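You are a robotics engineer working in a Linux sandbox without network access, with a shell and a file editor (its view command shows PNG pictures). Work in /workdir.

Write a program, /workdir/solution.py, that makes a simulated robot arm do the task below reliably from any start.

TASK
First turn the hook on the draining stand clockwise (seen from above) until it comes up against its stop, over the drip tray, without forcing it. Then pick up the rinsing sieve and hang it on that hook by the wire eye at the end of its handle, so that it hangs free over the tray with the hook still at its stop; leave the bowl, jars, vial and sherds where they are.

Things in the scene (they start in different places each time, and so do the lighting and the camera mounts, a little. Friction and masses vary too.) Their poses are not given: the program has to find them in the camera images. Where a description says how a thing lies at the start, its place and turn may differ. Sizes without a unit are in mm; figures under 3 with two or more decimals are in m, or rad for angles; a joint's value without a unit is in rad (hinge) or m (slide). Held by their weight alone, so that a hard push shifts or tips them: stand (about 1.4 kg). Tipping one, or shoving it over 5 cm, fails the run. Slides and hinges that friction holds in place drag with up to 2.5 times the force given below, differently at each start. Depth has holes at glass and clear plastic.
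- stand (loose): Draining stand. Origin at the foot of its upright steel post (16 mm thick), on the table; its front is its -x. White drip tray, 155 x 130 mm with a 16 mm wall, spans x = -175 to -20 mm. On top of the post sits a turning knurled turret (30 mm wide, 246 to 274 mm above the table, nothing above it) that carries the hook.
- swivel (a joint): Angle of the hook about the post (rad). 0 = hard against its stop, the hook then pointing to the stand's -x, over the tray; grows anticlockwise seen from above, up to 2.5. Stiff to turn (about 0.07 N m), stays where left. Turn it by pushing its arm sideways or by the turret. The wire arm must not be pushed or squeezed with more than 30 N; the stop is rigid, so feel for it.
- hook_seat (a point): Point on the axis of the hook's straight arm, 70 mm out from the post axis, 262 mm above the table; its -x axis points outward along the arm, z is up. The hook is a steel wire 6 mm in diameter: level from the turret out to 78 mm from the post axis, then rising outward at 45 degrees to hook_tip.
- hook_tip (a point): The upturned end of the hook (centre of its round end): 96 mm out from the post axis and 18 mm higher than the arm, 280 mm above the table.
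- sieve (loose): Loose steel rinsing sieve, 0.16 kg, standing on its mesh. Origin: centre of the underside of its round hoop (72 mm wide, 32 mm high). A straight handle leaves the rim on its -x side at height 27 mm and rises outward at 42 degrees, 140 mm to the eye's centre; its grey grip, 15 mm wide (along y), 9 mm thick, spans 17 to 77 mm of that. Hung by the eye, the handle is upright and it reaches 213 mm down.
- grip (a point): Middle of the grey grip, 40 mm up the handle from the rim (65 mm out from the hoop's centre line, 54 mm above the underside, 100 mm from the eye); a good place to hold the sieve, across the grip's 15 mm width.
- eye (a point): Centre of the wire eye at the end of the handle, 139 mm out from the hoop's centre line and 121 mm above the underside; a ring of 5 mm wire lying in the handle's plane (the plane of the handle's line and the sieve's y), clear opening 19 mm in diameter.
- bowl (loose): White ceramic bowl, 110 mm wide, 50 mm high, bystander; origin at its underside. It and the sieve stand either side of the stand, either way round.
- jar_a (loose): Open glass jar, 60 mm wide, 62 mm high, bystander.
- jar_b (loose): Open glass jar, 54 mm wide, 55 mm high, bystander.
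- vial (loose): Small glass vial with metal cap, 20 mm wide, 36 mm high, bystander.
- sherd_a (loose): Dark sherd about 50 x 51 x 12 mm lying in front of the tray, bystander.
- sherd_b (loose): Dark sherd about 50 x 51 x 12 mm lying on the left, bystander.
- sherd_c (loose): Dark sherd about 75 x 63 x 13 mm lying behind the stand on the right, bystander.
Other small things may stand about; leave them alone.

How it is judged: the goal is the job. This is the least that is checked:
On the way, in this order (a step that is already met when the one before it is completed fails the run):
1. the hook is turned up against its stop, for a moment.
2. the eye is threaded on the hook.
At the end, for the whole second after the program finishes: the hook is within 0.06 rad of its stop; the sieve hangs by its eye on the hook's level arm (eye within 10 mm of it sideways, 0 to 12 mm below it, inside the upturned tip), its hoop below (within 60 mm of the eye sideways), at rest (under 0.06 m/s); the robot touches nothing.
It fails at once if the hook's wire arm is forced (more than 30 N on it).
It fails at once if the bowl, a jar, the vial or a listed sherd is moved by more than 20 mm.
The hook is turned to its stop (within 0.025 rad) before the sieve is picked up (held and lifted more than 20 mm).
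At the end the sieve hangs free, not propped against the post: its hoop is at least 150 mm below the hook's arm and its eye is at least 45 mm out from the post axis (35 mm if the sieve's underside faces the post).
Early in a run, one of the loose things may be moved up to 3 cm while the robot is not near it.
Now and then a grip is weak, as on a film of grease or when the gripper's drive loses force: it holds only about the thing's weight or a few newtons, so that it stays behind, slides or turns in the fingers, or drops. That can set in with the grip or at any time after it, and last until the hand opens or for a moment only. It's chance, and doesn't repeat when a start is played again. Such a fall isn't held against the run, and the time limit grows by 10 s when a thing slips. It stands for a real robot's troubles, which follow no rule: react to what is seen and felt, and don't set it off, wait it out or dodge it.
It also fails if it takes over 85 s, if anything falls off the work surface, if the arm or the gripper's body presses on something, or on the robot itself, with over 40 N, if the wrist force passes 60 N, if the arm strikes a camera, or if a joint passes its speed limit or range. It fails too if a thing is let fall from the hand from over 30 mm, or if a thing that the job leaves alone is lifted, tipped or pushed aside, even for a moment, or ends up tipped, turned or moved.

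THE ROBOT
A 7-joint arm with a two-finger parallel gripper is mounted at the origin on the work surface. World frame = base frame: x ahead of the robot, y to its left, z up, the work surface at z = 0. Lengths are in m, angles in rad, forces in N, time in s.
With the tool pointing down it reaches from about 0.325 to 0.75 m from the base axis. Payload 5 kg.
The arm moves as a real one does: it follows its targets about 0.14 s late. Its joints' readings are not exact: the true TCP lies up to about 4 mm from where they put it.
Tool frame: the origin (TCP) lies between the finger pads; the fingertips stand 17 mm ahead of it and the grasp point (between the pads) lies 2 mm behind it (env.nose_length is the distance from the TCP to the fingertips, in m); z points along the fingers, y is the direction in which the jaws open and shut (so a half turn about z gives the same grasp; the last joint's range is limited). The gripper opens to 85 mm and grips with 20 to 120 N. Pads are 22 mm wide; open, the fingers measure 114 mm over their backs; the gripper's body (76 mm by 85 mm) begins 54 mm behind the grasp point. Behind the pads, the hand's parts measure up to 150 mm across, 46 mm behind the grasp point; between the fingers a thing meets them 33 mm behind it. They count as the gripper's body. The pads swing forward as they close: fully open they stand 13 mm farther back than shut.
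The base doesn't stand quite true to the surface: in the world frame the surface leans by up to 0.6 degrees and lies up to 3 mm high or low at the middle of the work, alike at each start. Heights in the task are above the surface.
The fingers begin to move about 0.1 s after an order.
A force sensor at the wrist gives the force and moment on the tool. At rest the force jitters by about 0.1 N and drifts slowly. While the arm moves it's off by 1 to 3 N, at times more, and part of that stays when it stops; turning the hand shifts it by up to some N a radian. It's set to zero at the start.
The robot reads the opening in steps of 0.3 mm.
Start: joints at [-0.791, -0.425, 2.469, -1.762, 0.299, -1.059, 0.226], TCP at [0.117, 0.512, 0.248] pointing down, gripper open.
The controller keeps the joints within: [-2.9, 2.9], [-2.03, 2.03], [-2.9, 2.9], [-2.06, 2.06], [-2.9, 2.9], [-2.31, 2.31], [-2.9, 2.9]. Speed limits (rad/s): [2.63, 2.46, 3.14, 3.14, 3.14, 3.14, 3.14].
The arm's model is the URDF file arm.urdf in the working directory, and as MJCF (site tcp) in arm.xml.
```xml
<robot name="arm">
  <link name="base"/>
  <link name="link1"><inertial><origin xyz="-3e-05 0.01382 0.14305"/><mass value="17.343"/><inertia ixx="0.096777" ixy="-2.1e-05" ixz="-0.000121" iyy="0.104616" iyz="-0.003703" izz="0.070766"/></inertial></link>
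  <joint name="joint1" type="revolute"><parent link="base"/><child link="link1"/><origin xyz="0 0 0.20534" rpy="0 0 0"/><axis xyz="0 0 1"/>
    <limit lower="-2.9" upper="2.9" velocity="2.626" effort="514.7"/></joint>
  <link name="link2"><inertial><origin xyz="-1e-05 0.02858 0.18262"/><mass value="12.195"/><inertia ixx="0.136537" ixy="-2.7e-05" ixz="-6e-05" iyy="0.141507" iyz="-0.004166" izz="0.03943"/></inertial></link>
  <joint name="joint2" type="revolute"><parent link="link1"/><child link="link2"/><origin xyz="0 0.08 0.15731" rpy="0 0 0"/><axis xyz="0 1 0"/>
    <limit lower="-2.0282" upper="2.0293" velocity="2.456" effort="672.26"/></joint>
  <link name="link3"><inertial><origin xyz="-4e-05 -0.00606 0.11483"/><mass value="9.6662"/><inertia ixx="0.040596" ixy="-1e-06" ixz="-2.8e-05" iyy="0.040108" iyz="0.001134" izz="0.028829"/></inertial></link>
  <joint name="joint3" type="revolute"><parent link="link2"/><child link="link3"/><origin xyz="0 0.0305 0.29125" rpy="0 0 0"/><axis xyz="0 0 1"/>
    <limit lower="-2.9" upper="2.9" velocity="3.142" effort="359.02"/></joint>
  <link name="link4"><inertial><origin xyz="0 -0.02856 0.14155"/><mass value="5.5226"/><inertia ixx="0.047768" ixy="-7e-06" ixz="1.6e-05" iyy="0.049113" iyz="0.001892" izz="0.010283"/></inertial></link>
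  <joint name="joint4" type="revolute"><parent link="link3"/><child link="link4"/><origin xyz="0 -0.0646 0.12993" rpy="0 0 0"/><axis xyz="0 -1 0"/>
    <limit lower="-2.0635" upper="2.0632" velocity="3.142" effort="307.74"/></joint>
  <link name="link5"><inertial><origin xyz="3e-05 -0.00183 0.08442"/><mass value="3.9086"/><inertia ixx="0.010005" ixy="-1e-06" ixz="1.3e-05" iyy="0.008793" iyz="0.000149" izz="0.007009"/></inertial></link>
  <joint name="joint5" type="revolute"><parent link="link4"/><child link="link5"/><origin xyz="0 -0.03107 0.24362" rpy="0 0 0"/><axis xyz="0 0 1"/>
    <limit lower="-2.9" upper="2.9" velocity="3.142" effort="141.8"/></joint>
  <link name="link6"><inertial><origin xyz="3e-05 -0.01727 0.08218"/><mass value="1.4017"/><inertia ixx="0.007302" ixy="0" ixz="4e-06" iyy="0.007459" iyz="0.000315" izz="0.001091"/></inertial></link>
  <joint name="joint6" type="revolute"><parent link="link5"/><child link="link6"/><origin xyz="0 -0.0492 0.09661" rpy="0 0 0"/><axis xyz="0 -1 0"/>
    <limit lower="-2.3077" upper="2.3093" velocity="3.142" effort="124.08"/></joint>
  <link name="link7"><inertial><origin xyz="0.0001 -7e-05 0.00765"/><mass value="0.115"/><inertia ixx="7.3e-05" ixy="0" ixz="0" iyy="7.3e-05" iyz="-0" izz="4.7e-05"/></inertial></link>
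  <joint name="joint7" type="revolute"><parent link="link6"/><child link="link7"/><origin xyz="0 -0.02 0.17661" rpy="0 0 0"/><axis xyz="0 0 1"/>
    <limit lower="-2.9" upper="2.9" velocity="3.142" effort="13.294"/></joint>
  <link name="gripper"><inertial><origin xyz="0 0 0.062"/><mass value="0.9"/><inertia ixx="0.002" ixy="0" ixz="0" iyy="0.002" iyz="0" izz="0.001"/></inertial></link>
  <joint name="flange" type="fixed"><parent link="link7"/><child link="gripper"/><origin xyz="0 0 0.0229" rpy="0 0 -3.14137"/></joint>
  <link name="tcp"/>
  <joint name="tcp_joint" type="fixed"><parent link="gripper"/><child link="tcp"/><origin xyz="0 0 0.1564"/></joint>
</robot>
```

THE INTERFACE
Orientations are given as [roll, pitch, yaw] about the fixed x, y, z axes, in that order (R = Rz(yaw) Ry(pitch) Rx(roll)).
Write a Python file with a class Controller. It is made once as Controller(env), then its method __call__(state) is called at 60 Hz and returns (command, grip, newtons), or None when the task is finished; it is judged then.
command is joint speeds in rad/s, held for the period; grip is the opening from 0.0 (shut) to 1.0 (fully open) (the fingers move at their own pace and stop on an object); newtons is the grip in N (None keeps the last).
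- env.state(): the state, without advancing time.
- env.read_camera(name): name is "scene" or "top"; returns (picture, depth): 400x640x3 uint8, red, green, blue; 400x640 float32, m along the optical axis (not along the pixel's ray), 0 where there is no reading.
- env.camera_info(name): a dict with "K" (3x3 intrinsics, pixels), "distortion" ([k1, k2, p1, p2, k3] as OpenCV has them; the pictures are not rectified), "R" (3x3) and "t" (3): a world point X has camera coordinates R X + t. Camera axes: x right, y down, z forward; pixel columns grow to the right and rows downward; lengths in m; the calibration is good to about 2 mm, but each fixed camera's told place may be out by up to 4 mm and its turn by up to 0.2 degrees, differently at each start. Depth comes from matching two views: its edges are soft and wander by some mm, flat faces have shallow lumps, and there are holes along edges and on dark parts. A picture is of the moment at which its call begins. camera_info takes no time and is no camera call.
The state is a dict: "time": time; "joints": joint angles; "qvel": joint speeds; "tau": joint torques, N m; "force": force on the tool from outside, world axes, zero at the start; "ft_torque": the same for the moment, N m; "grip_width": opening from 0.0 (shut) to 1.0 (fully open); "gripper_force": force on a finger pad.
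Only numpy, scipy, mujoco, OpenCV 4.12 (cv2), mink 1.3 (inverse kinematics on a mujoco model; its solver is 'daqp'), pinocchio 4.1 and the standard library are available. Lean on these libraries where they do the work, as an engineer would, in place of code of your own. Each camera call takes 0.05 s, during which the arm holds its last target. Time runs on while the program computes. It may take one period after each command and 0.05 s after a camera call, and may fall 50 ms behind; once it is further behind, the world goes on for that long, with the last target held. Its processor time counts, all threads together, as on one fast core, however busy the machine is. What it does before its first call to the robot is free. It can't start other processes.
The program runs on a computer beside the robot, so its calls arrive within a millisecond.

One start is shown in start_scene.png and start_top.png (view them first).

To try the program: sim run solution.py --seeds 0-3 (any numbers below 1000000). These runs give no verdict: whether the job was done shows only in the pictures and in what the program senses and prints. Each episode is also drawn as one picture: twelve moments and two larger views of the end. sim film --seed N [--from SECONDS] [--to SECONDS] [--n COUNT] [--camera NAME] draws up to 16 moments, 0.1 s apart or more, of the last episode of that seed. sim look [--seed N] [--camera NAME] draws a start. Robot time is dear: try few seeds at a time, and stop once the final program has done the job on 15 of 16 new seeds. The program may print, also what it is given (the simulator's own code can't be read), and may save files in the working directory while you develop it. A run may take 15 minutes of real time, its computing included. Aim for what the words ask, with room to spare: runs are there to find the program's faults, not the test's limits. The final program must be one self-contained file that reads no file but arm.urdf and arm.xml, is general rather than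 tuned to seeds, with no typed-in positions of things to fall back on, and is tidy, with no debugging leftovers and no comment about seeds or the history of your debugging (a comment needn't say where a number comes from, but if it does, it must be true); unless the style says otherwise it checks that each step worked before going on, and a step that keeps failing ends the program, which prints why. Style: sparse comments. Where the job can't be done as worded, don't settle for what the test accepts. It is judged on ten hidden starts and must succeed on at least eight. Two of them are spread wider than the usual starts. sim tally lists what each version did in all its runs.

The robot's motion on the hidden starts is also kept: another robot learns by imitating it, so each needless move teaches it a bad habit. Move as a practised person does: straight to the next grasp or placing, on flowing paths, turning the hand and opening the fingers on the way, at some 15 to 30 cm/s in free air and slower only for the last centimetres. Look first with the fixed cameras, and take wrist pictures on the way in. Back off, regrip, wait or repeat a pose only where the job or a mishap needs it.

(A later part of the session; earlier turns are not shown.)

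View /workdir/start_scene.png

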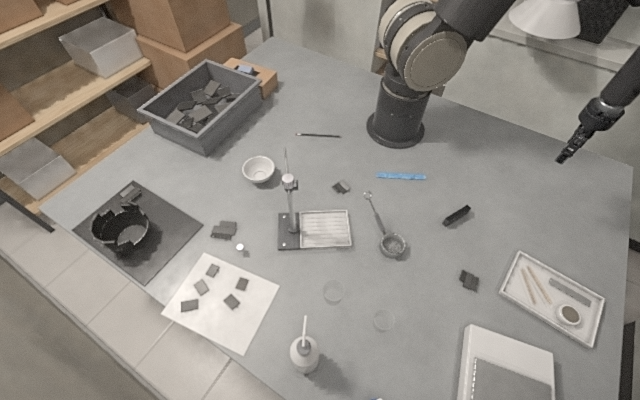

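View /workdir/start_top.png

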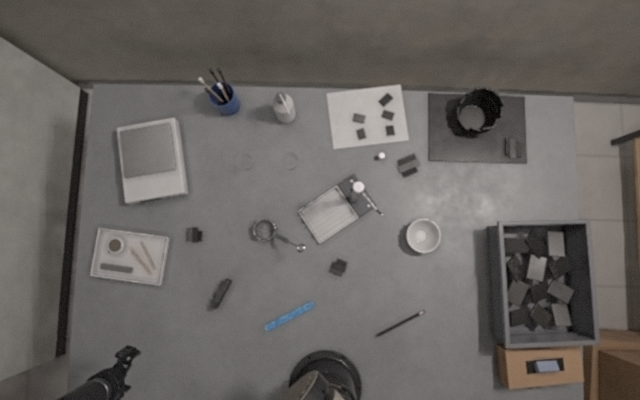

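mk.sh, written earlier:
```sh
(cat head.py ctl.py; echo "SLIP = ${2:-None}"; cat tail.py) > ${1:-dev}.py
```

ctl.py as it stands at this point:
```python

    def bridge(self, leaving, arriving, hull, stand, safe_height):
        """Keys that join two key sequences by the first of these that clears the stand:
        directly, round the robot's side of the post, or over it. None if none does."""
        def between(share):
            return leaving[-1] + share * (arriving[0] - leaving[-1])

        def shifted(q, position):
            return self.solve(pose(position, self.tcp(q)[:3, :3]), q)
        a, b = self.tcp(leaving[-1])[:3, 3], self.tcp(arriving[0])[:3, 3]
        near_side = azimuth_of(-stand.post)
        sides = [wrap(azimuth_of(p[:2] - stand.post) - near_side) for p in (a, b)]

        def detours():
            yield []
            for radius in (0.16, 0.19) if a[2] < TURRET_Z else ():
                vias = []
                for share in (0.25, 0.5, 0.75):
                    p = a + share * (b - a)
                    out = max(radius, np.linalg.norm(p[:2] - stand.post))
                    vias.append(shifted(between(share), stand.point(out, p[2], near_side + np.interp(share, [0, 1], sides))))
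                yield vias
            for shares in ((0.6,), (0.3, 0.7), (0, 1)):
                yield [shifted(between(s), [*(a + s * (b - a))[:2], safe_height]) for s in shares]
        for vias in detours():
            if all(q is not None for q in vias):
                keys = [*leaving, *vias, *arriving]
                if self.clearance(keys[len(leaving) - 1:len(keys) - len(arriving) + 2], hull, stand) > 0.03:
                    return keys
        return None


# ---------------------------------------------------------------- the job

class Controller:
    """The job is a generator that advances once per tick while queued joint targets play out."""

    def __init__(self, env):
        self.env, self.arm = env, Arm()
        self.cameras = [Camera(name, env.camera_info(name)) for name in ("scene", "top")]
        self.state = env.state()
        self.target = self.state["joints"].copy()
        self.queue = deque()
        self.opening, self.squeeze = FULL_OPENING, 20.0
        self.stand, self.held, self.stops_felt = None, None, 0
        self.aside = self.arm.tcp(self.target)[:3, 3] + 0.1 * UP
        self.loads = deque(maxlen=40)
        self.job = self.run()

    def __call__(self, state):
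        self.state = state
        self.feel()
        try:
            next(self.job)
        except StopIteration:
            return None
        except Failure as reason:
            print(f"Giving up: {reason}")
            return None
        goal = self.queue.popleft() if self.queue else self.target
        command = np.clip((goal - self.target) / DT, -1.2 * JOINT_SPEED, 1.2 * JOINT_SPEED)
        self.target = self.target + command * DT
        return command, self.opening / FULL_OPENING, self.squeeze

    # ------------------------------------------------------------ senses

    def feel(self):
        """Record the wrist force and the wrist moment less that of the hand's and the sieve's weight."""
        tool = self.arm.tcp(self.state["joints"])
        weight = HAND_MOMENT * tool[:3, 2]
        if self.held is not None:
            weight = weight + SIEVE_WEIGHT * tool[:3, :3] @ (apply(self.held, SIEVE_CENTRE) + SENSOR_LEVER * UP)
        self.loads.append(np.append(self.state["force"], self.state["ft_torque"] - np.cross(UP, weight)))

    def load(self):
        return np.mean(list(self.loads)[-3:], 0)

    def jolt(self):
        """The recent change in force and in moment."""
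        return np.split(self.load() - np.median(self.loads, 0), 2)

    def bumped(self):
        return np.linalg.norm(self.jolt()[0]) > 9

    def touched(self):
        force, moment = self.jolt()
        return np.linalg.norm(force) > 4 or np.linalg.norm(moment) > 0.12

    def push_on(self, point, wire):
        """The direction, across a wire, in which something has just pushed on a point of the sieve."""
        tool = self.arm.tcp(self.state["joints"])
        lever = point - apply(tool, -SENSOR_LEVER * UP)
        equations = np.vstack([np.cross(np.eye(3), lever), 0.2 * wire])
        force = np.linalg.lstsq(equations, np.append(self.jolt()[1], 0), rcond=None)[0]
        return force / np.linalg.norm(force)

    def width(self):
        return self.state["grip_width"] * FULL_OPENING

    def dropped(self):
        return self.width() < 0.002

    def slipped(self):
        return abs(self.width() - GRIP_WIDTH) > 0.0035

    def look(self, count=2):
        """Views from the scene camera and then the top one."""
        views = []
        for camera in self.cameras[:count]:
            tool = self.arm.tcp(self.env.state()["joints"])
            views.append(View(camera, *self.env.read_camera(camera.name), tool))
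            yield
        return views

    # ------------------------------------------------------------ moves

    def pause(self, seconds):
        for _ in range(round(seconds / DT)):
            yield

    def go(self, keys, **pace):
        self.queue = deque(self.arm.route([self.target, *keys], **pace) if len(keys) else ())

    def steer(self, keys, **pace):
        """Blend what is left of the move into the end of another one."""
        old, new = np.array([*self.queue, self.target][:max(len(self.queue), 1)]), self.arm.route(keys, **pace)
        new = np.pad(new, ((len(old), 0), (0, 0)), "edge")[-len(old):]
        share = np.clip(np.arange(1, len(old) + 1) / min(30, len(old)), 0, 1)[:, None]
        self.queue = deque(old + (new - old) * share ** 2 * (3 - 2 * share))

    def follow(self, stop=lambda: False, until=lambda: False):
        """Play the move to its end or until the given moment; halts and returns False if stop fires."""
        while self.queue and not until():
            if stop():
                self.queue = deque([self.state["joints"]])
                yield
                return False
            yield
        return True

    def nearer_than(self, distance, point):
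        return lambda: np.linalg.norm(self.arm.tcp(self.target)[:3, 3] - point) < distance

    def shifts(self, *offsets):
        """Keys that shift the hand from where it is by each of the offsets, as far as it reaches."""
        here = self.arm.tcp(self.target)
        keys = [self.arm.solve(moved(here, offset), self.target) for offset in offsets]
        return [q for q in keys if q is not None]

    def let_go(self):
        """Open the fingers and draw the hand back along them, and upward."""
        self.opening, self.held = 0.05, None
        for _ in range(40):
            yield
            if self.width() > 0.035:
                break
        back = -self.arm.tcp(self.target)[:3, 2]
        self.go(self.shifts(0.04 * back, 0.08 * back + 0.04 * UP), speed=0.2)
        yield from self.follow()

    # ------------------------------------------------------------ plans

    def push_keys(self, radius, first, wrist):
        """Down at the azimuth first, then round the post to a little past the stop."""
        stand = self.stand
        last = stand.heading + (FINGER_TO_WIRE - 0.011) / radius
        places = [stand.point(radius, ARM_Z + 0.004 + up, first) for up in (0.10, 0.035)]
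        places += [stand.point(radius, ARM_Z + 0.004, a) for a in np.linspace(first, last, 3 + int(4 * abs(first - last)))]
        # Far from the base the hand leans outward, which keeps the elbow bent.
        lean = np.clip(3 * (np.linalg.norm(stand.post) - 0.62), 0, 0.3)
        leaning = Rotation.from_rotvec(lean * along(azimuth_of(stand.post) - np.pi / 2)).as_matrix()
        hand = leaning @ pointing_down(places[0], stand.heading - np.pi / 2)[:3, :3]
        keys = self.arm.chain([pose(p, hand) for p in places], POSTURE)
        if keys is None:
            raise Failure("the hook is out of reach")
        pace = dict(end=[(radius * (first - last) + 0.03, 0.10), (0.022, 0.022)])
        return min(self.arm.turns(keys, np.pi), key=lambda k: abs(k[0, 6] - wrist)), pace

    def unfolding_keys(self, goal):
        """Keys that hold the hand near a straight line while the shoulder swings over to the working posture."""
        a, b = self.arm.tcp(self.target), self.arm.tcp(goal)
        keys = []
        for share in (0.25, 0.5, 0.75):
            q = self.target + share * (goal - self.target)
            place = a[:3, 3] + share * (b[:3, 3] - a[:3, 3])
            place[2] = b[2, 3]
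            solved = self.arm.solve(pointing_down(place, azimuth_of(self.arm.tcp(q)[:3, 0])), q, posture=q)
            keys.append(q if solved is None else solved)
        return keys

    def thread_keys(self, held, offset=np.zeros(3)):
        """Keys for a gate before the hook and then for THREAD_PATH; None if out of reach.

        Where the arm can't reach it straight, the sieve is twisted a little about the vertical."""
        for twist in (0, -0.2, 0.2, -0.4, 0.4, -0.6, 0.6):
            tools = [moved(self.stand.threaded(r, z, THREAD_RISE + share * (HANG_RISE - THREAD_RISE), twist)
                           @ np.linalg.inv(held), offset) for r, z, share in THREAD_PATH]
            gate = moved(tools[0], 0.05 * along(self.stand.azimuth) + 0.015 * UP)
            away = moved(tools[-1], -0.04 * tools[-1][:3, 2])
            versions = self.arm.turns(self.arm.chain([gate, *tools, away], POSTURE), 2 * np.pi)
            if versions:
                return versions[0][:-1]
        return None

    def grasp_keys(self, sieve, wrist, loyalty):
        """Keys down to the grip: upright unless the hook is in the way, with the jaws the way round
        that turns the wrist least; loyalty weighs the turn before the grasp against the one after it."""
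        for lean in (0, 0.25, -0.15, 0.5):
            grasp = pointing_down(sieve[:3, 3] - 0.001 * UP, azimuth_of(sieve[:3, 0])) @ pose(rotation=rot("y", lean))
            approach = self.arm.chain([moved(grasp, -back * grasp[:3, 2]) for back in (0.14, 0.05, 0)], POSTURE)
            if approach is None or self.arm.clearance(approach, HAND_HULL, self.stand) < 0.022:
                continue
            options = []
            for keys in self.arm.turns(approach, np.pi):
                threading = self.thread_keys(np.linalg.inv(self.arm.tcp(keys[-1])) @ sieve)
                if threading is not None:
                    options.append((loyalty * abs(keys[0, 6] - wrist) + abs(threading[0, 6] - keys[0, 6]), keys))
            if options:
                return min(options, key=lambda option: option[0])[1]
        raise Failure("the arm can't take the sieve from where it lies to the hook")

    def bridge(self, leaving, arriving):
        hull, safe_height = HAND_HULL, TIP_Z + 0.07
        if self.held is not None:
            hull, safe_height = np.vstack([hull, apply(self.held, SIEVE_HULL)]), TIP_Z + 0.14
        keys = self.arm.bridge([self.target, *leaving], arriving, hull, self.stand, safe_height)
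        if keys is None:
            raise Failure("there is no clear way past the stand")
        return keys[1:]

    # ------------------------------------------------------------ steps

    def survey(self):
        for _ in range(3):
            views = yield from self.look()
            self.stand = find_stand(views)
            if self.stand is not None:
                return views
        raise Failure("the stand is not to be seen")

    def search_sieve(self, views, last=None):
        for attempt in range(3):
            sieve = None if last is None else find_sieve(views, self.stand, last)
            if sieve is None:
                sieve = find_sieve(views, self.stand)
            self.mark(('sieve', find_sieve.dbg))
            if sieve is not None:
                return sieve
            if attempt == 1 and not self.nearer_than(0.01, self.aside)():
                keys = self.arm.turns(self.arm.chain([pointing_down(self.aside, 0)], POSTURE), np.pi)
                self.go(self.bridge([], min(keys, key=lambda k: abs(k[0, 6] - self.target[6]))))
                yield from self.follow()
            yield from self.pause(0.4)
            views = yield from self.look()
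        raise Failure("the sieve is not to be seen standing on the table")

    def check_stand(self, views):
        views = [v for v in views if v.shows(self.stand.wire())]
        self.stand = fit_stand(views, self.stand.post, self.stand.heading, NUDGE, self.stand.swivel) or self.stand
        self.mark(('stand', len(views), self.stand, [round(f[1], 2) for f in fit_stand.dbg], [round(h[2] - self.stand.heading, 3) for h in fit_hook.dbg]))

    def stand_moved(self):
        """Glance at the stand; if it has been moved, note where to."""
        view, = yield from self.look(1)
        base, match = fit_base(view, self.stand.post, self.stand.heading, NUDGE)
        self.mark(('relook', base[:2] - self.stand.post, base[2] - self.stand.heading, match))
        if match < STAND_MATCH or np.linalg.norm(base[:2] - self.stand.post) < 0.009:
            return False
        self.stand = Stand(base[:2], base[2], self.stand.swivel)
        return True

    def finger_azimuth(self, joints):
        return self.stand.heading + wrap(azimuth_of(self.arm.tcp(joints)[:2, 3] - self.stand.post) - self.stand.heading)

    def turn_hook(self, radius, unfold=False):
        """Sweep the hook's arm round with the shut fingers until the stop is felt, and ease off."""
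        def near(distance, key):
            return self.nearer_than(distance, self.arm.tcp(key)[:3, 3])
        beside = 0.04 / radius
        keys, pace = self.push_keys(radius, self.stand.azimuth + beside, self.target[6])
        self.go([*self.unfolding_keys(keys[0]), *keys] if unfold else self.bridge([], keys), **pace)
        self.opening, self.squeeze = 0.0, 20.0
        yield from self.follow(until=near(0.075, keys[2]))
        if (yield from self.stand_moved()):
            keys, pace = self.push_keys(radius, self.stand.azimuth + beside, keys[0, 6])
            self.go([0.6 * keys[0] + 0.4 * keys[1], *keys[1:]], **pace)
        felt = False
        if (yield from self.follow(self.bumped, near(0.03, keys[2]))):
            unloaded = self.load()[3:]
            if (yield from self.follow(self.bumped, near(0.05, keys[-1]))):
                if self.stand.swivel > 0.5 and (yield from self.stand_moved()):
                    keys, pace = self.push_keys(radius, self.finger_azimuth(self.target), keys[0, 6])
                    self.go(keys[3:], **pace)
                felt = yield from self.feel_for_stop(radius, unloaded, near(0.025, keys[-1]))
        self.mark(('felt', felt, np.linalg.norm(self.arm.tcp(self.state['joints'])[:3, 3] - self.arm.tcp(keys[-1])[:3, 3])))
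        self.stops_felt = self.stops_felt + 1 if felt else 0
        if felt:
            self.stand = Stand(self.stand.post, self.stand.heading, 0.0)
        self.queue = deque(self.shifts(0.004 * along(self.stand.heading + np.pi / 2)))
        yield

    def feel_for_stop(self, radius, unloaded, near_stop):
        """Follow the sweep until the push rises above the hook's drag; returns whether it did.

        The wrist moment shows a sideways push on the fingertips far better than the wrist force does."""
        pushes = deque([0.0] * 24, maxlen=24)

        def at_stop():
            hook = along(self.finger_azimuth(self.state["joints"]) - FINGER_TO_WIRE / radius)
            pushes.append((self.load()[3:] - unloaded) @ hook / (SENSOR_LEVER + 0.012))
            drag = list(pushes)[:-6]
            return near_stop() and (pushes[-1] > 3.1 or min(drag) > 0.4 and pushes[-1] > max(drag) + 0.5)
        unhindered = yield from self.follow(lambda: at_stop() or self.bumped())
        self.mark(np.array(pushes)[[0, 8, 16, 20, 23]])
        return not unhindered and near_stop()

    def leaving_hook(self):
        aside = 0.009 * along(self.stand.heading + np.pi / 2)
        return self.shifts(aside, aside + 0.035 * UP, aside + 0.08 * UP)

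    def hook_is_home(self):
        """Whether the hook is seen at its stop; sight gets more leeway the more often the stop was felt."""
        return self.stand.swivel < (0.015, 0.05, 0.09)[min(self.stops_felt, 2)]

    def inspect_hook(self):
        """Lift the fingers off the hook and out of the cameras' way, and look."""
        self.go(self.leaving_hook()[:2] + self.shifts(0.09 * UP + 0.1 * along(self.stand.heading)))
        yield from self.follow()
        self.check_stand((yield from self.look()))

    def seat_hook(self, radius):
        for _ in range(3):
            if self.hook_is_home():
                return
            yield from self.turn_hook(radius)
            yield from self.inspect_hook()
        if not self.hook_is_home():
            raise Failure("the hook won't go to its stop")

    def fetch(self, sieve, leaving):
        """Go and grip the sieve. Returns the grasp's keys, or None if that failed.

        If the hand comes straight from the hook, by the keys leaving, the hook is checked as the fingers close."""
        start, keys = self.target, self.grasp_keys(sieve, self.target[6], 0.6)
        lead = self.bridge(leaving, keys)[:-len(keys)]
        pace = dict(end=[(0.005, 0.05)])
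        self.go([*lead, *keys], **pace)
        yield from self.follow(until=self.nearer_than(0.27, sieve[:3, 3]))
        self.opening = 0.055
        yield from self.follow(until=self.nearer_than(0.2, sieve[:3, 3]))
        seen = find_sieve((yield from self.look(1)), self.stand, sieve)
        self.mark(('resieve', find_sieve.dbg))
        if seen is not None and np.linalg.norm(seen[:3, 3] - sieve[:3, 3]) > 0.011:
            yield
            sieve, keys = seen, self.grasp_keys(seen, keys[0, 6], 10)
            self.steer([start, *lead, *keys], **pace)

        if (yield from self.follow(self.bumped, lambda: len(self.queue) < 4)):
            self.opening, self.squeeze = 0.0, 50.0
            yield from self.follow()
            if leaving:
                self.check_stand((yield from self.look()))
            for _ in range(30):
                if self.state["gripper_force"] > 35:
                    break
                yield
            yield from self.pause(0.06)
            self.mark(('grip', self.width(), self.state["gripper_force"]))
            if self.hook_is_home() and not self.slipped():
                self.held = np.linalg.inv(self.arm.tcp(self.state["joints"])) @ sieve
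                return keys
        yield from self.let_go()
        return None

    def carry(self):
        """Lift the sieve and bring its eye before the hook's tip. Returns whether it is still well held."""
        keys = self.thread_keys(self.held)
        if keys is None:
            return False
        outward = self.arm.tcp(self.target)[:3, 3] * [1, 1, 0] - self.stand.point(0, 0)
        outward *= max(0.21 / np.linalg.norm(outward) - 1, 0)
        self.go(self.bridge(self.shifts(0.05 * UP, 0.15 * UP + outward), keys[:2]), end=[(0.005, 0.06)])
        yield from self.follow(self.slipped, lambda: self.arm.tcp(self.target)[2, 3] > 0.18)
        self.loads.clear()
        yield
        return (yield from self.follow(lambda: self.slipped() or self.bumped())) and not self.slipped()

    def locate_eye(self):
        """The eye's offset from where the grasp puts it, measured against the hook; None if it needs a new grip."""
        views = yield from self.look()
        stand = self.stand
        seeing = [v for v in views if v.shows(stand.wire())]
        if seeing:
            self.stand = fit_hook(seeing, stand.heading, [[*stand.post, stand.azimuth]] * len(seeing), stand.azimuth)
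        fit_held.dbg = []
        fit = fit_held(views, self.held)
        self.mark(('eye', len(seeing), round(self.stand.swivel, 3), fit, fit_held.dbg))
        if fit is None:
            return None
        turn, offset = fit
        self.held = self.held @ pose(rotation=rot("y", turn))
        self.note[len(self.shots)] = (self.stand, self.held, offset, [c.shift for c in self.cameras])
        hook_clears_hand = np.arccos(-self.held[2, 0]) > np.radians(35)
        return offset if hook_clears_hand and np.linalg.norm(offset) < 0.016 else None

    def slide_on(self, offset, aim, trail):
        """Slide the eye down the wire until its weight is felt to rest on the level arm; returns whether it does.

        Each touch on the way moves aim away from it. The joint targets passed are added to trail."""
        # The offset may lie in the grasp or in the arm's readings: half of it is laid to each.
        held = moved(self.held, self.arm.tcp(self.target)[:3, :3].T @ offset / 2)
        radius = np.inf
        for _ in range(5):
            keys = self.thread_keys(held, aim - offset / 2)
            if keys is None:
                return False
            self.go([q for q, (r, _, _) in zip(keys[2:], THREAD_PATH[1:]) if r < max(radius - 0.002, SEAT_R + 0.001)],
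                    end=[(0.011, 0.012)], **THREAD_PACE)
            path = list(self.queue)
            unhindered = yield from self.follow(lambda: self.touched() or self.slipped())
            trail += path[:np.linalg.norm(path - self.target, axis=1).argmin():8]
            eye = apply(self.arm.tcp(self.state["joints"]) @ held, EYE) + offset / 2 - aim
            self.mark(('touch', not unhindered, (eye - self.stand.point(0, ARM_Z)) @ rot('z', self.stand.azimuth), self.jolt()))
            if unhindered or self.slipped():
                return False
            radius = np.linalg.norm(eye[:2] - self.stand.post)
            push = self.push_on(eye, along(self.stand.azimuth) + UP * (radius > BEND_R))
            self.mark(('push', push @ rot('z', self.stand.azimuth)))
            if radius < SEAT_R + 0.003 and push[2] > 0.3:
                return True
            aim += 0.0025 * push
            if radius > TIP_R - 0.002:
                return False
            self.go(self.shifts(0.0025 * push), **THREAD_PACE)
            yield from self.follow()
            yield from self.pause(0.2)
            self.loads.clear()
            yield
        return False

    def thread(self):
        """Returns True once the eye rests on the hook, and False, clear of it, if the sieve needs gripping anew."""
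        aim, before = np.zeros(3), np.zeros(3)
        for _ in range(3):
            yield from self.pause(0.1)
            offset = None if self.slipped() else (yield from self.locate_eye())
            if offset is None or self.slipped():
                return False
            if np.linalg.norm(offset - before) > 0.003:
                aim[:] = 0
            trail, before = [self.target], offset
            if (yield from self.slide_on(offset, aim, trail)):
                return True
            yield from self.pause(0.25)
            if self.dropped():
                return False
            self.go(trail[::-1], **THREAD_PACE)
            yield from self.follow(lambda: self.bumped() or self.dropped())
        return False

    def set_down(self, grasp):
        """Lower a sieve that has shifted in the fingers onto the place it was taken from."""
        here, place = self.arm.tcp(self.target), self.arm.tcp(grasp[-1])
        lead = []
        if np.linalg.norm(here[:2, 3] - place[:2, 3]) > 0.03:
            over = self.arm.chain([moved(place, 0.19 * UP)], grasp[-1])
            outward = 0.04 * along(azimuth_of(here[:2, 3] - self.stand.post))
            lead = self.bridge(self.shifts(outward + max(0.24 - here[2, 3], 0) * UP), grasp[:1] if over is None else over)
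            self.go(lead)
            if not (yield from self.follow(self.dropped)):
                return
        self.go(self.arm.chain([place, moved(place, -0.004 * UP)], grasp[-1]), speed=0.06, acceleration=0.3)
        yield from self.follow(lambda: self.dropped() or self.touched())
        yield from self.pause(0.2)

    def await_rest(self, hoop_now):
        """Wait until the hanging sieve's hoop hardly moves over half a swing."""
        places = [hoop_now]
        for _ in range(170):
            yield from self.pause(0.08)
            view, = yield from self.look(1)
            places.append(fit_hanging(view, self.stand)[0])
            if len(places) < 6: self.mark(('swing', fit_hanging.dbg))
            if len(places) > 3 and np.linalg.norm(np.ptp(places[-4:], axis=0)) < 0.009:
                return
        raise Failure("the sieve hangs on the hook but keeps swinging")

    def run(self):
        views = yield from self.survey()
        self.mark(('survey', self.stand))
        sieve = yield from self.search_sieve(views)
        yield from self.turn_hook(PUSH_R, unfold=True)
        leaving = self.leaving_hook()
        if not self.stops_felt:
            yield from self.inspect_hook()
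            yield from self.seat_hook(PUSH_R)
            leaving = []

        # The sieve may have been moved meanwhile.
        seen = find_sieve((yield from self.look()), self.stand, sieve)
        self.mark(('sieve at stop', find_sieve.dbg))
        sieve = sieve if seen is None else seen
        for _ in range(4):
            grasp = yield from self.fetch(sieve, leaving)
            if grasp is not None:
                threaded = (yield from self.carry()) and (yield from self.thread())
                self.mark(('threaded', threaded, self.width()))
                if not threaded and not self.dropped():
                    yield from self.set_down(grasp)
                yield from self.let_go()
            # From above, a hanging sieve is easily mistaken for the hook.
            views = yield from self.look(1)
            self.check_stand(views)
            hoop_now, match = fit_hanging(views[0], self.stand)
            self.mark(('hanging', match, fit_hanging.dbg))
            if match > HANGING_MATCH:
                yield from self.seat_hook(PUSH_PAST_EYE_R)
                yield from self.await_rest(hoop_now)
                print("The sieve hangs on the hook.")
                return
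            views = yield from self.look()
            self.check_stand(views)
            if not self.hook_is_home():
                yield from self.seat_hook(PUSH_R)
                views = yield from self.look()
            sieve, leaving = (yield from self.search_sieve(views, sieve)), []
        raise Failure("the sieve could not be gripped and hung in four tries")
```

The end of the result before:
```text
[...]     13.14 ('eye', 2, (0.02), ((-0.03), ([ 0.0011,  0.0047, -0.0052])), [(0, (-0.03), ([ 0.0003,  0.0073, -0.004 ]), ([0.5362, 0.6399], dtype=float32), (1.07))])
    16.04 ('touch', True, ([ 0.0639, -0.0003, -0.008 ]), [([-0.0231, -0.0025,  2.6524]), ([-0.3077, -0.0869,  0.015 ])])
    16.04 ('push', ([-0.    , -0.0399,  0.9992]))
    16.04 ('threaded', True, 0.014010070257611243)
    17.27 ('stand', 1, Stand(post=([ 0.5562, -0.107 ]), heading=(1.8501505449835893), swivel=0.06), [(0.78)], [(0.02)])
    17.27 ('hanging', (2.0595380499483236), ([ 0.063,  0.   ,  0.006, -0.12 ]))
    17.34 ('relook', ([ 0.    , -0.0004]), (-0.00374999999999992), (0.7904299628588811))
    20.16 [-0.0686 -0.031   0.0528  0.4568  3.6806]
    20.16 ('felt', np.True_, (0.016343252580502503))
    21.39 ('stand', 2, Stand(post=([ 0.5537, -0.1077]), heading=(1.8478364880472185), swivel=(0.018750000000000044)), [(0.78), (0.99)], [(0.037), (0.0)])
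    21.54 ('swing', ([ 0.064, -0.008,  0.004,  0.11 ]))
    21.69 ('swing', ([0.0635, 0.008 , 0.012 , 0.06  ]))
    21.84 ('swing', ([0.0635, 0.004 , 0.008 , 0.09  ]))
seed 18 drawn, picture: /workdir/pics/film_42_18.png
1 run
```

```bash
cd /workdir && cat lg.py; python lg.py L85901 6.7 7.4 2
```

View /workdir/pics/film_42_18.png

```text
import pickle,sys,numpy as np
from ik import fk
np.set_printoptions(precision=2,suppress=True,linewidth=220,floatmode='fixed')
L=pickle.load(open(f'logs/{sys.argv[1]}.p','rb')); a,b,k=float(sys.argv[2]),float(sys.argv[3]),int(sys.argv[4])
for s in L['log'][::k]:
    if a<=s['time']<=b:
        p=fk(s['joints'])[:3,3]*1e3; g=fk(s['target'])[:3,3]*1e3
        print('%.2f'%s['time'],p,'lag',g-p,'F',s['force'],'M',s['ft_torque']*10,'w %.1f gf %.1f'%(s['grip_width']*85,s['gripper_force']))
6.72 [508.56 -41.08 265.97] lag [2.82 1.40 0.02] F [ 1.10 -0.12 -0.26] M [-2.34  1.99 -0.82] w -0.0 gf 0.7
6.76 [509.24 -40.66 266.09] lag [ 2.79  1.34 -0.09] F [ 0.80 -0.08 -0.79] M [-2.41  2.03 -0.64] w -0.0 gf 0.7
6.79 [509.91 -40.28 266.19] lag [ 2.76  1.32 -0.19] F [ 1.13  0.21 -0.93] M [-2.27  1.97 -0.61] w -0.0 gf 0.7
6.83 [510.56 -39.95 266.24] lag [ 2.74  1.34 -0.24] F [ 0.79  0.47 -0.99] M [-2.40  2.03 -0.98] w -0.0 gf 0.7
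6.86 [511.21 -39.65 266.27] lag [ 2.74  1.39 -0.27] F [ 0.83 -0.24 -0.92] M [-2.41  2.01 -0.70] w -0.0 gf 0.7
6.89 [511.85 -39.37 266.26] lag [ 2.74  1.45 -0.26] F [ 0.91 -0.12 -1.00] M [-2.74  2.00 -0.76] w -0.0 gf 0.7
6.92 [512.49 -39.09 266.23] lag [ 2.75  1.52 -0.23] F [ 0.85 -0.38 -0.49] M [-2.63  1.82 -0.84] w -0.0 gf 0.7
6.96 [513.13 -38.82 266.18] lag [ 2.76  1.59 -0.19] F [ 0.31 -0.42 -0.04] M [-2.66  1.94 -0.79] w -0.0 gf 0.7
6.99 [513.75 -38.54 266.13] lag [0.00 0.00 0.00] F [-1.13 -1.26  0.66] M [-4.76  5.03 -0.92] w -0.0 gf 1.7
7.03 [514.28 -38.33 266.09] lag [-4.41 -1.25  0.03] F [-1.82 -1.87  2.04] M [-5.26  5.49 -0.93] w -0.0 gf 1.9
7.16 [511.85 -39.41 264.75] lag [-1.98 -0.17  1.37] F [ 1.43  1.66 -0.21] M [-0.02  0.13 -0.66] w 0.0 gf 0.0
7.19 [510.88 -39.93 264.78] lag [-1.12  0.31  1.34] F [ 1.53  0.99 -0.46] M [-0.13  0.09 -0.77] w 0.0 gf 0.0
7.22 [510.25 -40.18 265.17] lag [-1.01  0.42  1.00] F [1.14 1.24 0.03] M [ 0.02  0.11 -0.71] w 0.0 gf 0.0
7.26 [510.00 -40.23 265.74] lag [-1.97  0.15  0.72] F [1.40 0.79 0.22] M [-0.08  0.24 -0.75] w 0.0 gf 0.0
7.29 [510.00 -40.15 266.27] lag [-3.65 -0.38  1.03] F [1.50 0.71 0.26] M [ 0.04  0.00 -0.62] w 0.0 gf 0.0
7.33 [509.91 -40.05 266.62] lag [-5.29 -0.92  2.37] F [ 2.01  0.69 -0.26] M [ 0.11 -0.29 -0.59] w 0.0 gf 0.0
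7.36 [509.44 -40.03 266.76] lag [-6.21 -1.28  4.91] F [ 2.84  1.50 -0.12] M [ 0.12 -0.30 -0.83] w 0.0 gf 0.0
7.39 [508.40 -40.21 266.87] lag [-6.15 -1.32  8.54] F [ 2.03  1.91 -1.02] M [ 0.13 -0.06 -0.72] w 0.0 gf 0.0
```

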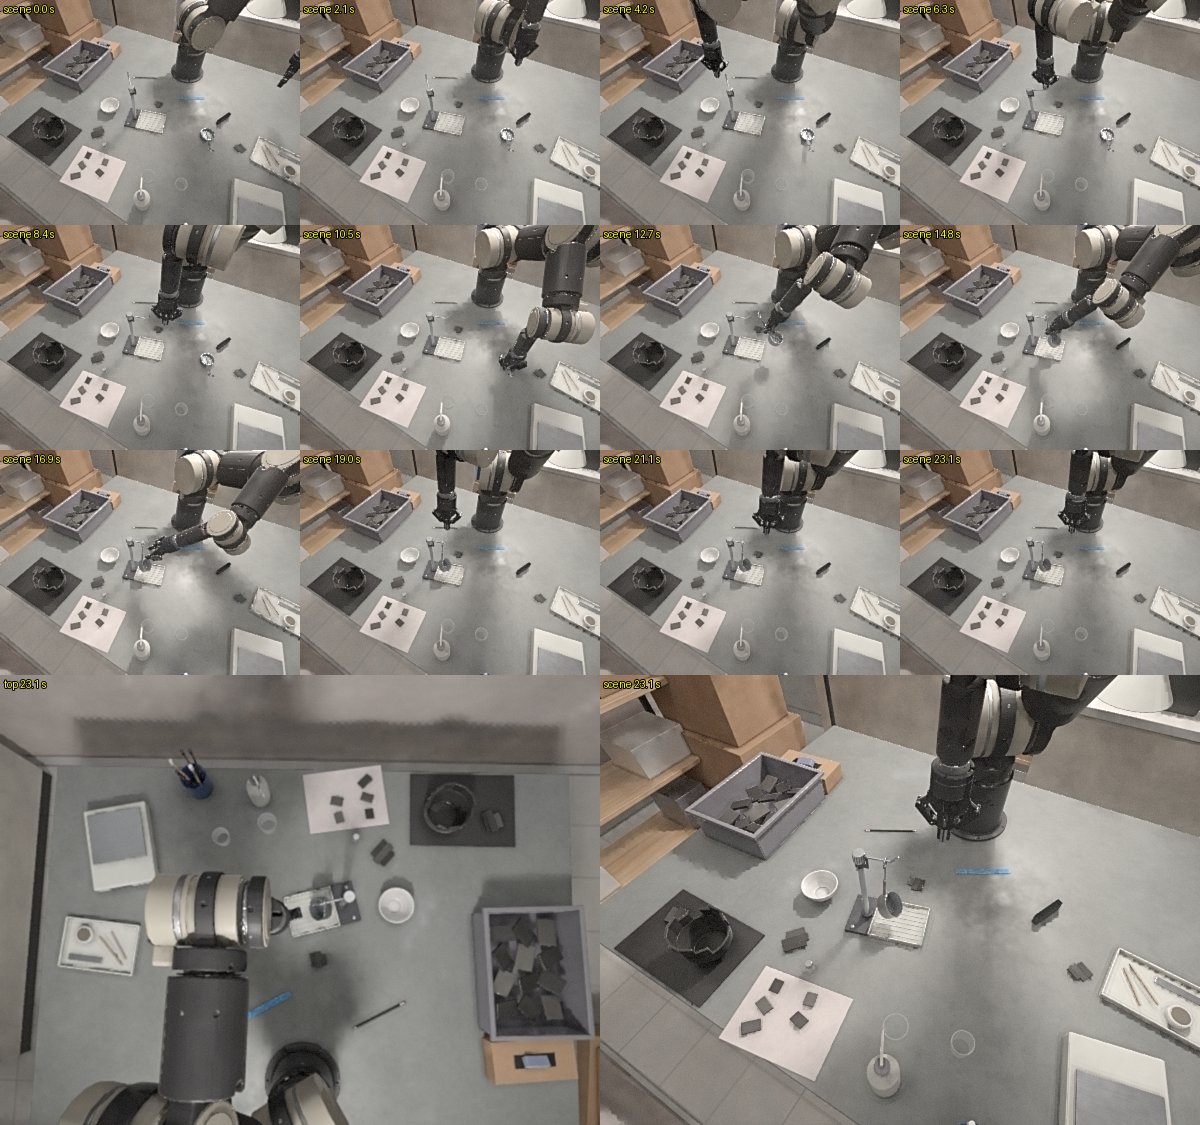

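```bash
cd /workdir && cat head.py ctl.py > solution.py && python - <<'E'
import re
s=open('solution.py').read()
s='\n'.join(l for l in s.split('\n') if not re.search(r'self\.mark\(|\.dbg|self\.note',l))
def R(a,b):
    global s
    assert s.count(a)==1,(s.count(a),a)
    s=s.replace(a,b)
R('''    return fit_hook(views, heading, [[*b[:2], azimuth] for b in bases], azimuth if swivel is None else heading + swivel)''',
'''    expected = azimuth if swivel is None else heading + swivel
    return fit_hook(views, heading, [[*b[:2], azimuth] for b in bases], expected)''')
R('''                    vias.append(shifted(between(share), stand.point(out, p[2], near_side + np.interp(share, [0, 1], sides))))''',
'''                    azimuth = near_side + np.interp(share, [0, 1], sides)
                    vias.append(shifted(between(share), stand.point(out, p[2], azimuth)))''')
R('''        places += [stand.point(radius, ARM_Z + 0.004, a) for a in np.linspace(first, last, 3 + int(4 * abs(first - last)))]''',
'''        azimuths = np.linspace(first, last, 3 + int(4 * abs(first - last)))
        places += [stand.point(radius, ARM_Z + 0.004, a) for a in azimuths]''')
R('''        lead = []
        if np.linalg.norm(here''','''        if np.linalg.norm(here''')
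R('''            lead = self.bridge(self.shifts(outward + max(0.24 - here[2, 3], 0) * UP), grasp[:1] if over is None else over)
            self.go(lead)
''','''            leaving = self.shifts(outward + max(0.24 - here[2, 3], 0) * UP)
            self.go(self.bridge(leaving, grasp[:1] if over is None else over))
''')
R('''        self.go(self.arm.chain([place, moved(place, -0.004 * UP)], grasp[-1]), speed=0.06, acceleration=0.3)''',
'''        below = self.arm.solve(moved(place, -0.004 * UP), grasp[-1])
        self.go([grasp[-1]] + ([] if below is None else [below]), speed=0.06, acceleration=0.3)''')
R('''        views = [v for v in views if v.shows(self.stand.wire())]
        self.stand = fit_stand(views, self.stand.post, self.stand.heading, NUDGE, self.stand.swivel) or self.stand''',
'''        stand = self.stand
        views = [v for v in views if v.shows(stand.wire())]
        self.stand = fit_stand(views, stand.post, stand.heading, NUDGE, stand.swivel) or stand''')
R('''            self.stand = fit_hook(seeing, stand.heading, [[*stand.post, stand.azimuth]] * len(seeing), stand.azimuth)''',
'''            guesses = [[*stand.post, stand.azimuth]] * len(seeing)
            self.stand = fit_hook(seeing, stand.heading, guesses, stand.azimuth)''')
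R('''                print("The sieve hangs on the hook.")
                return
''','''                print(f"The sieve hangs on the hook, which is seen {self.stand.swivel:.2f} rad from its stop.")
                return
            print("The sieve is not on the hook; looking for it on the table.")
''')
R('''            if (yield from self.slide_on(offset, aim, trail)):
                return True
''','''            if (yield from self.slide_on(offset, aim, trail)):
                return True
            print("The eye did not come to rest on the hook.")
''')
R('''                return
            yield from self.turn_hook(radius)
''','''                return
            print("The hook is not seen at its stop; pushing it again.")
            yield from self.turn_hook(radius)
''')
open('solution.py','w').write(s)
E
awk 'length>120{print FILENAME": "FNR}' solution.py; python -m pyflakes solution.py 2>&1 | head; python - <<'E'
import re,ast
s=open('/workdir/solution.py').read(); t=ast.parse(s)
names=set()
for n in ast.walk(t):
    if isinstance(n,(ast.FunctionDef,ast.ClassDef)): names.add(n.name)
    if isinstance(n,ast.Name) and isinstance(n.ctx,ast.Store): names.add(n.id)
    if isinstance(n,ast.Attribute) and isinstance(n.ctx,ast.Store): names.add(n.attr)
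    if isinstance(n,ast.alias): names.add(n.asname or n.name)
print([n for n in names if len(re.findall(r'\b'+n+r'\b',s))<2])
E
wc -l solution.py; sed -n '/def locate_eye/,$p' solution.py; sim run solution.py --seeds 100-103
```

```text
['Controller', '__call__']
1099 solution.py
    def locate_eye(self):
        """The eye's offset from where the grasp puts it, measured against the hook; None if it needs a new grip."""
        views = yield from self.look()
        stand = self.stand
        seeing = [v for v in views if v.shows(stand.wire())]
        if seeing:
            guesses = [[*stand.post, stand.azimuth]] * len(seeing)
            self.stand = fit_hook(seeing, stand.heading, guesses, stand.azimuth)
        fit = fit_held(views, self.held)
        if fit is None:
            return None
        turn, offset = fit
        self.held = self.held @ pose(rotation=rot("y", turn))
        hook_clears_hand = np.arccos(-self.held[2, 0]) > np.radians(35)
        return offset if hook_clears_hand and np.linalg.norm(offset) < 0.016 else None

    def slide_on(self, offset, aim, trail):
        """Slide the eye down the wire until its weight is felt to rest on the level arm; returns whether it does.

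        Each touch on the way moves aim away from it. The joint targets passed are added to trail."""
        # The offset may lie in the grasp or in the arm's readings: half of it is laid to each.
        held = moved(self.held, self.arm.tcp(self.target)[:3, :3].T @ offset / 2)
        radius = np.inf
        for _ in range(5):
            keys = self.thread_keys(held, aim - offset / 2)
            if keys is None:
                return False
            self.go([q for q, (r, _, _) in zip(keys[2:], THREAD_PATH[1:]) if r < max(radius - 0.002, SEAT_R + 0.001)],
                    end=[(0.011, 0.012)], **THREAD_PACE)
            path = list(self.queue)
            unhindered = yield from self.follow(lambda: self.touched() or self.slipped())
            trail += path[:np.linalg.norm(path - self.target, axis=1).argmin():8]
            eye = apply(self.arm.tcp(self.state["joints"]) @ held, EYE) + offset / 2 - aim
            if unhindered or self.slipped():
                return False
            radius = np.linalg.norm(eye[:2] - self.stand.post)
            push = self.push_on(eye, along(self.stand.azimuth) + UP * (radius > BEND_R))
            if radius < SEAT_R + 0.003 and push[2] > 0.3:
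                return True
            aim += 0.0025 * push
            if radius > TIP_R - 0.002:
                return False
            self.go(self.shifts(0.0025 * push), **THREAD_PACE)
            yield from self.follow()
            yield from self.pause(0.2)
            self.loads.clear()
            yield
        return False

    def thread(self):
        """Returns True once the eye rests on the hook, and False, clear of it, if the sieve needs gripping anew."""
        aim, before = np.zeros(3), np.zeros(3)
        for _ in range(3):
            yield from self.pause(0.1)
            offset = None if self.slipped() else (yield from self.locate_eye())
            if offset is None or self.slipped():
                return False
            if np.linalg.norm(offset - before) > 0.003:
                aim[:] = 0
            trail, before = [self.target], offset
            if (yield from self.slide_on(offset, aim, trail)):
                return True
            print("The eye did not come to rest on the hook.")
            yield from self.pause(0.25)
            if self.dropped():
                return False
            self.go(trail[::-1], **THREAD_PACE)
            yield from self.follow(lambda: self.bumped() or self.dropped())
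        return False

    def set_down(self, grasp):
        """Lower a sieve that has shifted in the fingers onto the place it was taken from."""
        here, place = self.arm.tcp(self.target), self.arm.tcp(grasp[-1])
        if np.linalg.norm(here[:2, 3] - place[:2, 3]) > 0.03:
            over = self.arm.chain([moved(place, 0.19 * UP)], grasp[-1])
            outward = 0.04 * along(azimuth_of(here[:2, 3] - self.stand.post))
            leaving = self.shifts(outward + max(0.24 - here[2, 3], 0) * UP)
            self.go(self.bridge(leaving, grasp[:1] if over is None else over))
            if not (yield from self.follow(self.dropped)):
                return
        below = self.arm.solve(moved(place, -0.004 * UP), grasp[-1])
        self.go([grasp[-1]] + ([] if below is None else [below]), speed=0.06, acceleration=0.3)
        yield from self.follow(lambda: self.dropped() or self.touched())
        yield from self.pause(0.2)

    def await_rest(self, hoop_now):
        """Wait until the hanging sieve's hoop hardly moves over half a swing."""
        places = [hoop_now]
        for _ in range(170):
            yield from self.pause(0.08)
            view, = yield from self.look(1)
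            places.append(fit_hanging(view, self.stand)[0])
            if len(places) > 3 and np.linalg.norm(np.ptp(places[-4:], axis=0)) < 0.009:
                return
        raise Failure("the sieve hangs on the hook but keeps swinging")

    def run(self):
        views = yield from self.survey()
        sieve = yield from self.search_sieve(views)
        yield from self.turn_hook(PUSH_R, unfold=True)
        leaving = self.leaving_hook()
        if not self.stops_felt:
            yield from self.inspect_hook()
            yield from self.seat_hook(PUSH_R)
            leaving = []

        # The sieve may have been moved meanwhile.
        seen = find_sieve((yield from self.look()), self.stand, sieve)
        sieve = sieve if seen is None else seen
        for _ in range(4):
            grasp = yield from self.fetch(sieve, leaving)
            if grasp is not None:
                threaded = (yield from self.carry()) and (yield from self.thread())
                if not threaded and not self.dropped():
                    yield from self.set_down(grasp)
                yield from self.let_go()
            # From above, a hanging sieve is easily mistaken for the hook.
            views = yield from self.look(1)
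            self.check_stand(views)
            hoop_now, match = fit_hanging(views[0], self.stand)
            if match > HANGING_MATCH:
                yield from self.seat_hook(PUSH_PAST_EYE_R)
                yield from self.await_rest(hoop_now)
                print(f"The sieve hangs on the hook, which is seen {self.stand.swivel:.2f} rad from its stop.")
                return
            print("The sieve is not on the hook; looking for it on the table.")
            views = yield from self.look()
            self.check_stand(views)
            if not self.hook_is_home():
                yield from self.seat_hook(PUSH_R)
                views = yield from self.look()
            sieve, leaving = (yield from self.search_sieve(views, sieve)), []
        raise Failure("the sieve could not be gripped and hung in four tries")
seed 100: ran (19.89 s, 0.29 s of it while the program computed)
  peaks (forces smoothed over 0.04 s; joint_speed as a share of its limit): {'wrist_N': 12.07, 'joint_speed': 0.54}
  printed:
    The sieve hangs on the hook, which is seen 0.00 rad from its stop.
seed 101: ran (18.43 s, 0.32 s of it while the program computed)
  peaks (forces smoothed over 0.04 s; joint_speed as a share of its limit): {'wrist_N': 15.5, 'joint_speed': 0.63}
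  printed:
    The sieve hangs on the hook, which is seen 0.02 rad from its stop.
seed 102: ran (17.32 s, 0.27 s of it while the program computed)
  peaks (forces smoothed over 0.04 s; joint_speed as a share of its limit): {'wrist_N': 14.16, 'joint_speed': 0.42}
  printed:
    The sieve hangs on the hook, which is seen -0.01 rad from its stop.
seed 103: ran (28.3 s, 0.63 s of it while the program computed)
  peaks (forces smoothed over 0.04 s; joint_speed as a share of its limit): {'wrist_N': 11.41, 'joint_speed': 0.57}
  printed:
    The sieve is not on the hook; looking for it on the table.
    The sieve is not on the hook; looking for it on the table.
    The sieve hangs on the hook, which is seen 0.01 rad from its stop.
seed 100 drawn, picture: /workdir/pics/film_46_100.png
seed 101 drawn, picture: /workdir/pics/film_46_101.png
seed 102 drawn, picture: /workdir/pics/film_46_102.png
seed 103 drawn, picture: /workdir/pics/film_46_103.png
4 run
```

View /workdir/pics/film_46_103.png

```bash
cd /workdir && sim film --seed 103 --from 8 --to 20 --n 16
```

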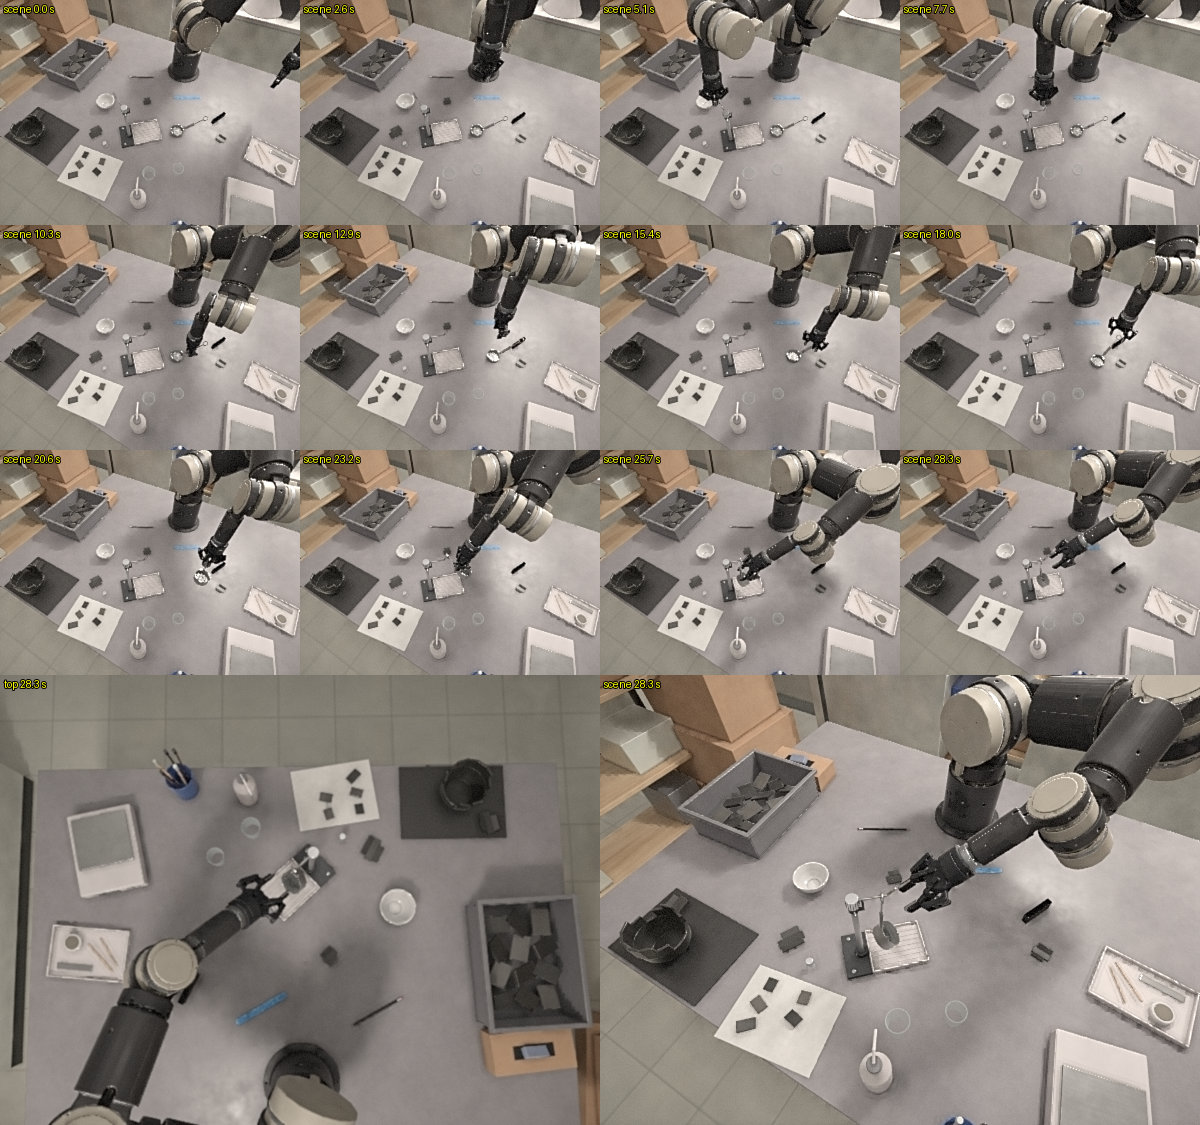

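```text
picture: /workdir/pics/part_5_103.png
```

View /workdir/pics/part_5_103.png

```bash
cd /workdir && sh mk.sh && sim run dev.py --seeds 103
```

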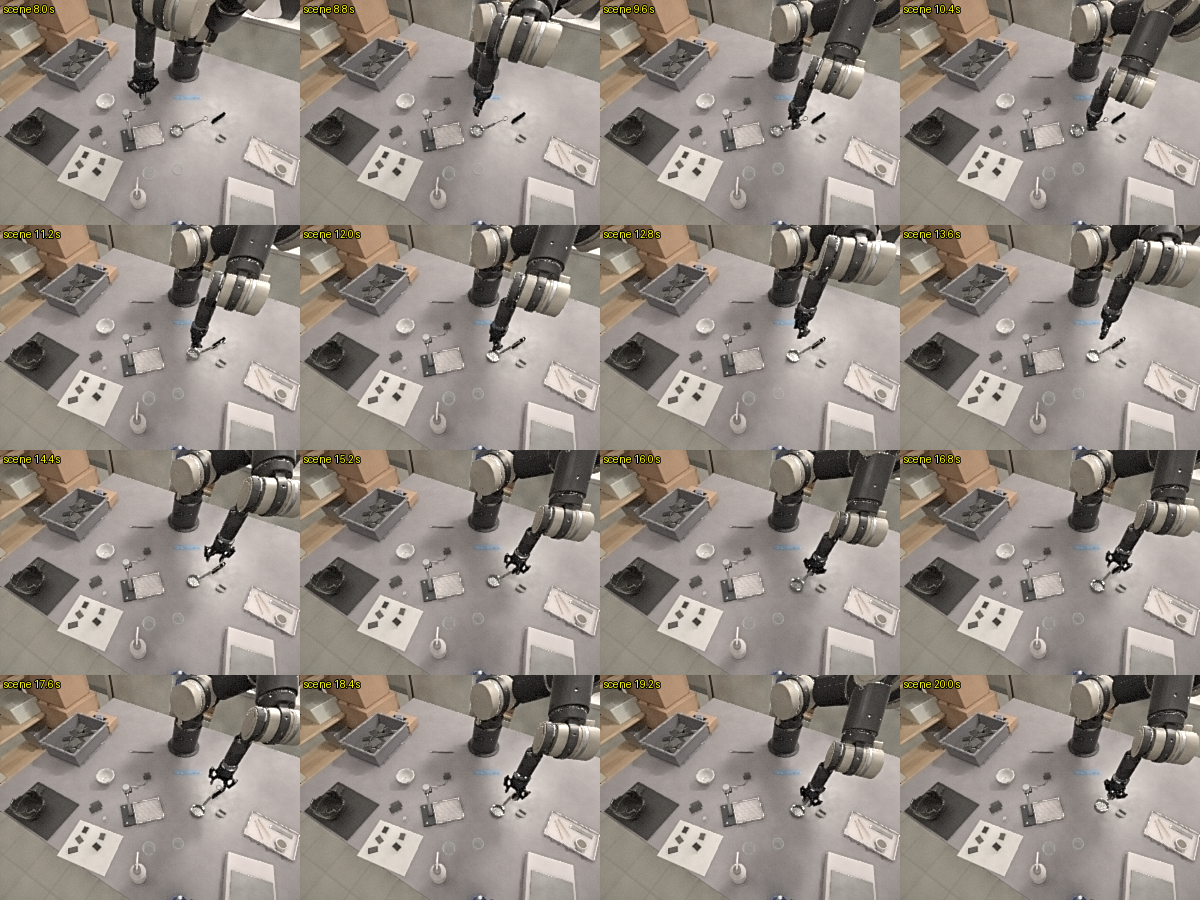

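```text
seed 103: ran (19.87 s, 0.24 s of it while the program computed)
  peaks (forces smoothed over 0.04 s; joint_speed as a share of its limit): {'wrist_N': 9.39, 'joint_speed': 0.55}
  printed:
    The sieve hangs on the hook.
    log L91520
    0.19 ('survey', Stand(post=([ 0.6413, -0.0575]), heading=(2.306163209068624), swivel=(1.938750000000001)))
    0.19 ('sieve', [(([0.4555, 0.214 , 2.1984]), (2.07)), (([ 0.363 ,  0.291 , -0.4166]), (1.3)), (([ 0.544 , -0.338 ,  0.8809]), (0.97)), (([ 0.538 , -0.557 ,  1.0759]), (1.1))])
    3.77 ('relook', ([0.0146, 0.0229]), (-0.003750000000000142), (0.8750710540360702))
    6.14 ('relook', ([ 0.    , -0.0004]), (-0.00749999999999984), (0.8514354842963345))
    7.11 [1.5404 1.5649 1.5529 1.514  2.1958]
    7.11 ('felt', np.True_, (0.01331636154692846))
    7.26 ('sieve at stop', [(([0.455 , 0.2155, 2.1909]), (2.35))])
    8.76 ('resieve', [(([0.455 , 0.215 , 2.1909]), (2.39))])
    10.18 ('stand', 2, Stand(post=([ 0.6567, -0.0365]), heading=(2.29671388724962), swivel=(0.008750000000000036)), [(0.96), (1.0)], [(0.013), (0.005)])
    10.46 ('grip', 0.014010070257611243, 48.36151957511902)
    13.61 ('eye', 2, (0.006), ((-0.12000000000000001), ([ 0.0041,  0.001 , -0.0035])), [(0, (-0.11), ([-0.0033,  0.0087, -0.0009]), ([0.5603, 0.5898], dtype=float32), (0.92)), (-0.1, (-0.02), ([ 0.0027,  0.002 , -0.0043]), ([0.5879, 0.6181], dtype=float32), (0.92)), (-0.2, (0.08), ([ 0.0093, -0.0047, -0.0056]), ([0.5735, 0.6355], dtype=float32), (0.92)), (-0.3, (0.06), ([-0.0007,  0.0024, -0.0051]), ([0.4535, 0.5634], dtype=float32), (1.05))])
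    16.88 ('touch', True, ([ 0.064 , -0.0003, -0.0101]), [([-0.6317, -0.1015,  2.1658]), ([-0.2092, -0.1749, -0.0423])])
    16.88 ('push', ([0.    , 0.1601, 0.9871]))
    16.88 ('threaded', True, 0.014010070257611243)
    18.12 ('stand', 1, Stand(post=([ 0.6571, -0.0355]), heading=(2.30046388724962), swivel=(0.020000000000000018)), [(0.89)], [(0.02)])
    18.12 ('hanging', (2.085585510130979), ([ 0.0635, -0.008 ,  0.004 ,  0.11  ]))
    18.27 ('swing', ([ 0.0625, -0.016 ,  0.    ,  0.06  ]))
    18.43 ('swing', ([ 0.0625, -0.026 , -0.008 ,  0.03  ]))
    18.57 ('swing', ([ 0.063, -0.016,  0.   ,  0.09 ]))
seed 103 drawn, picture: /workdir/pics/film_47_103.png
1 run
```

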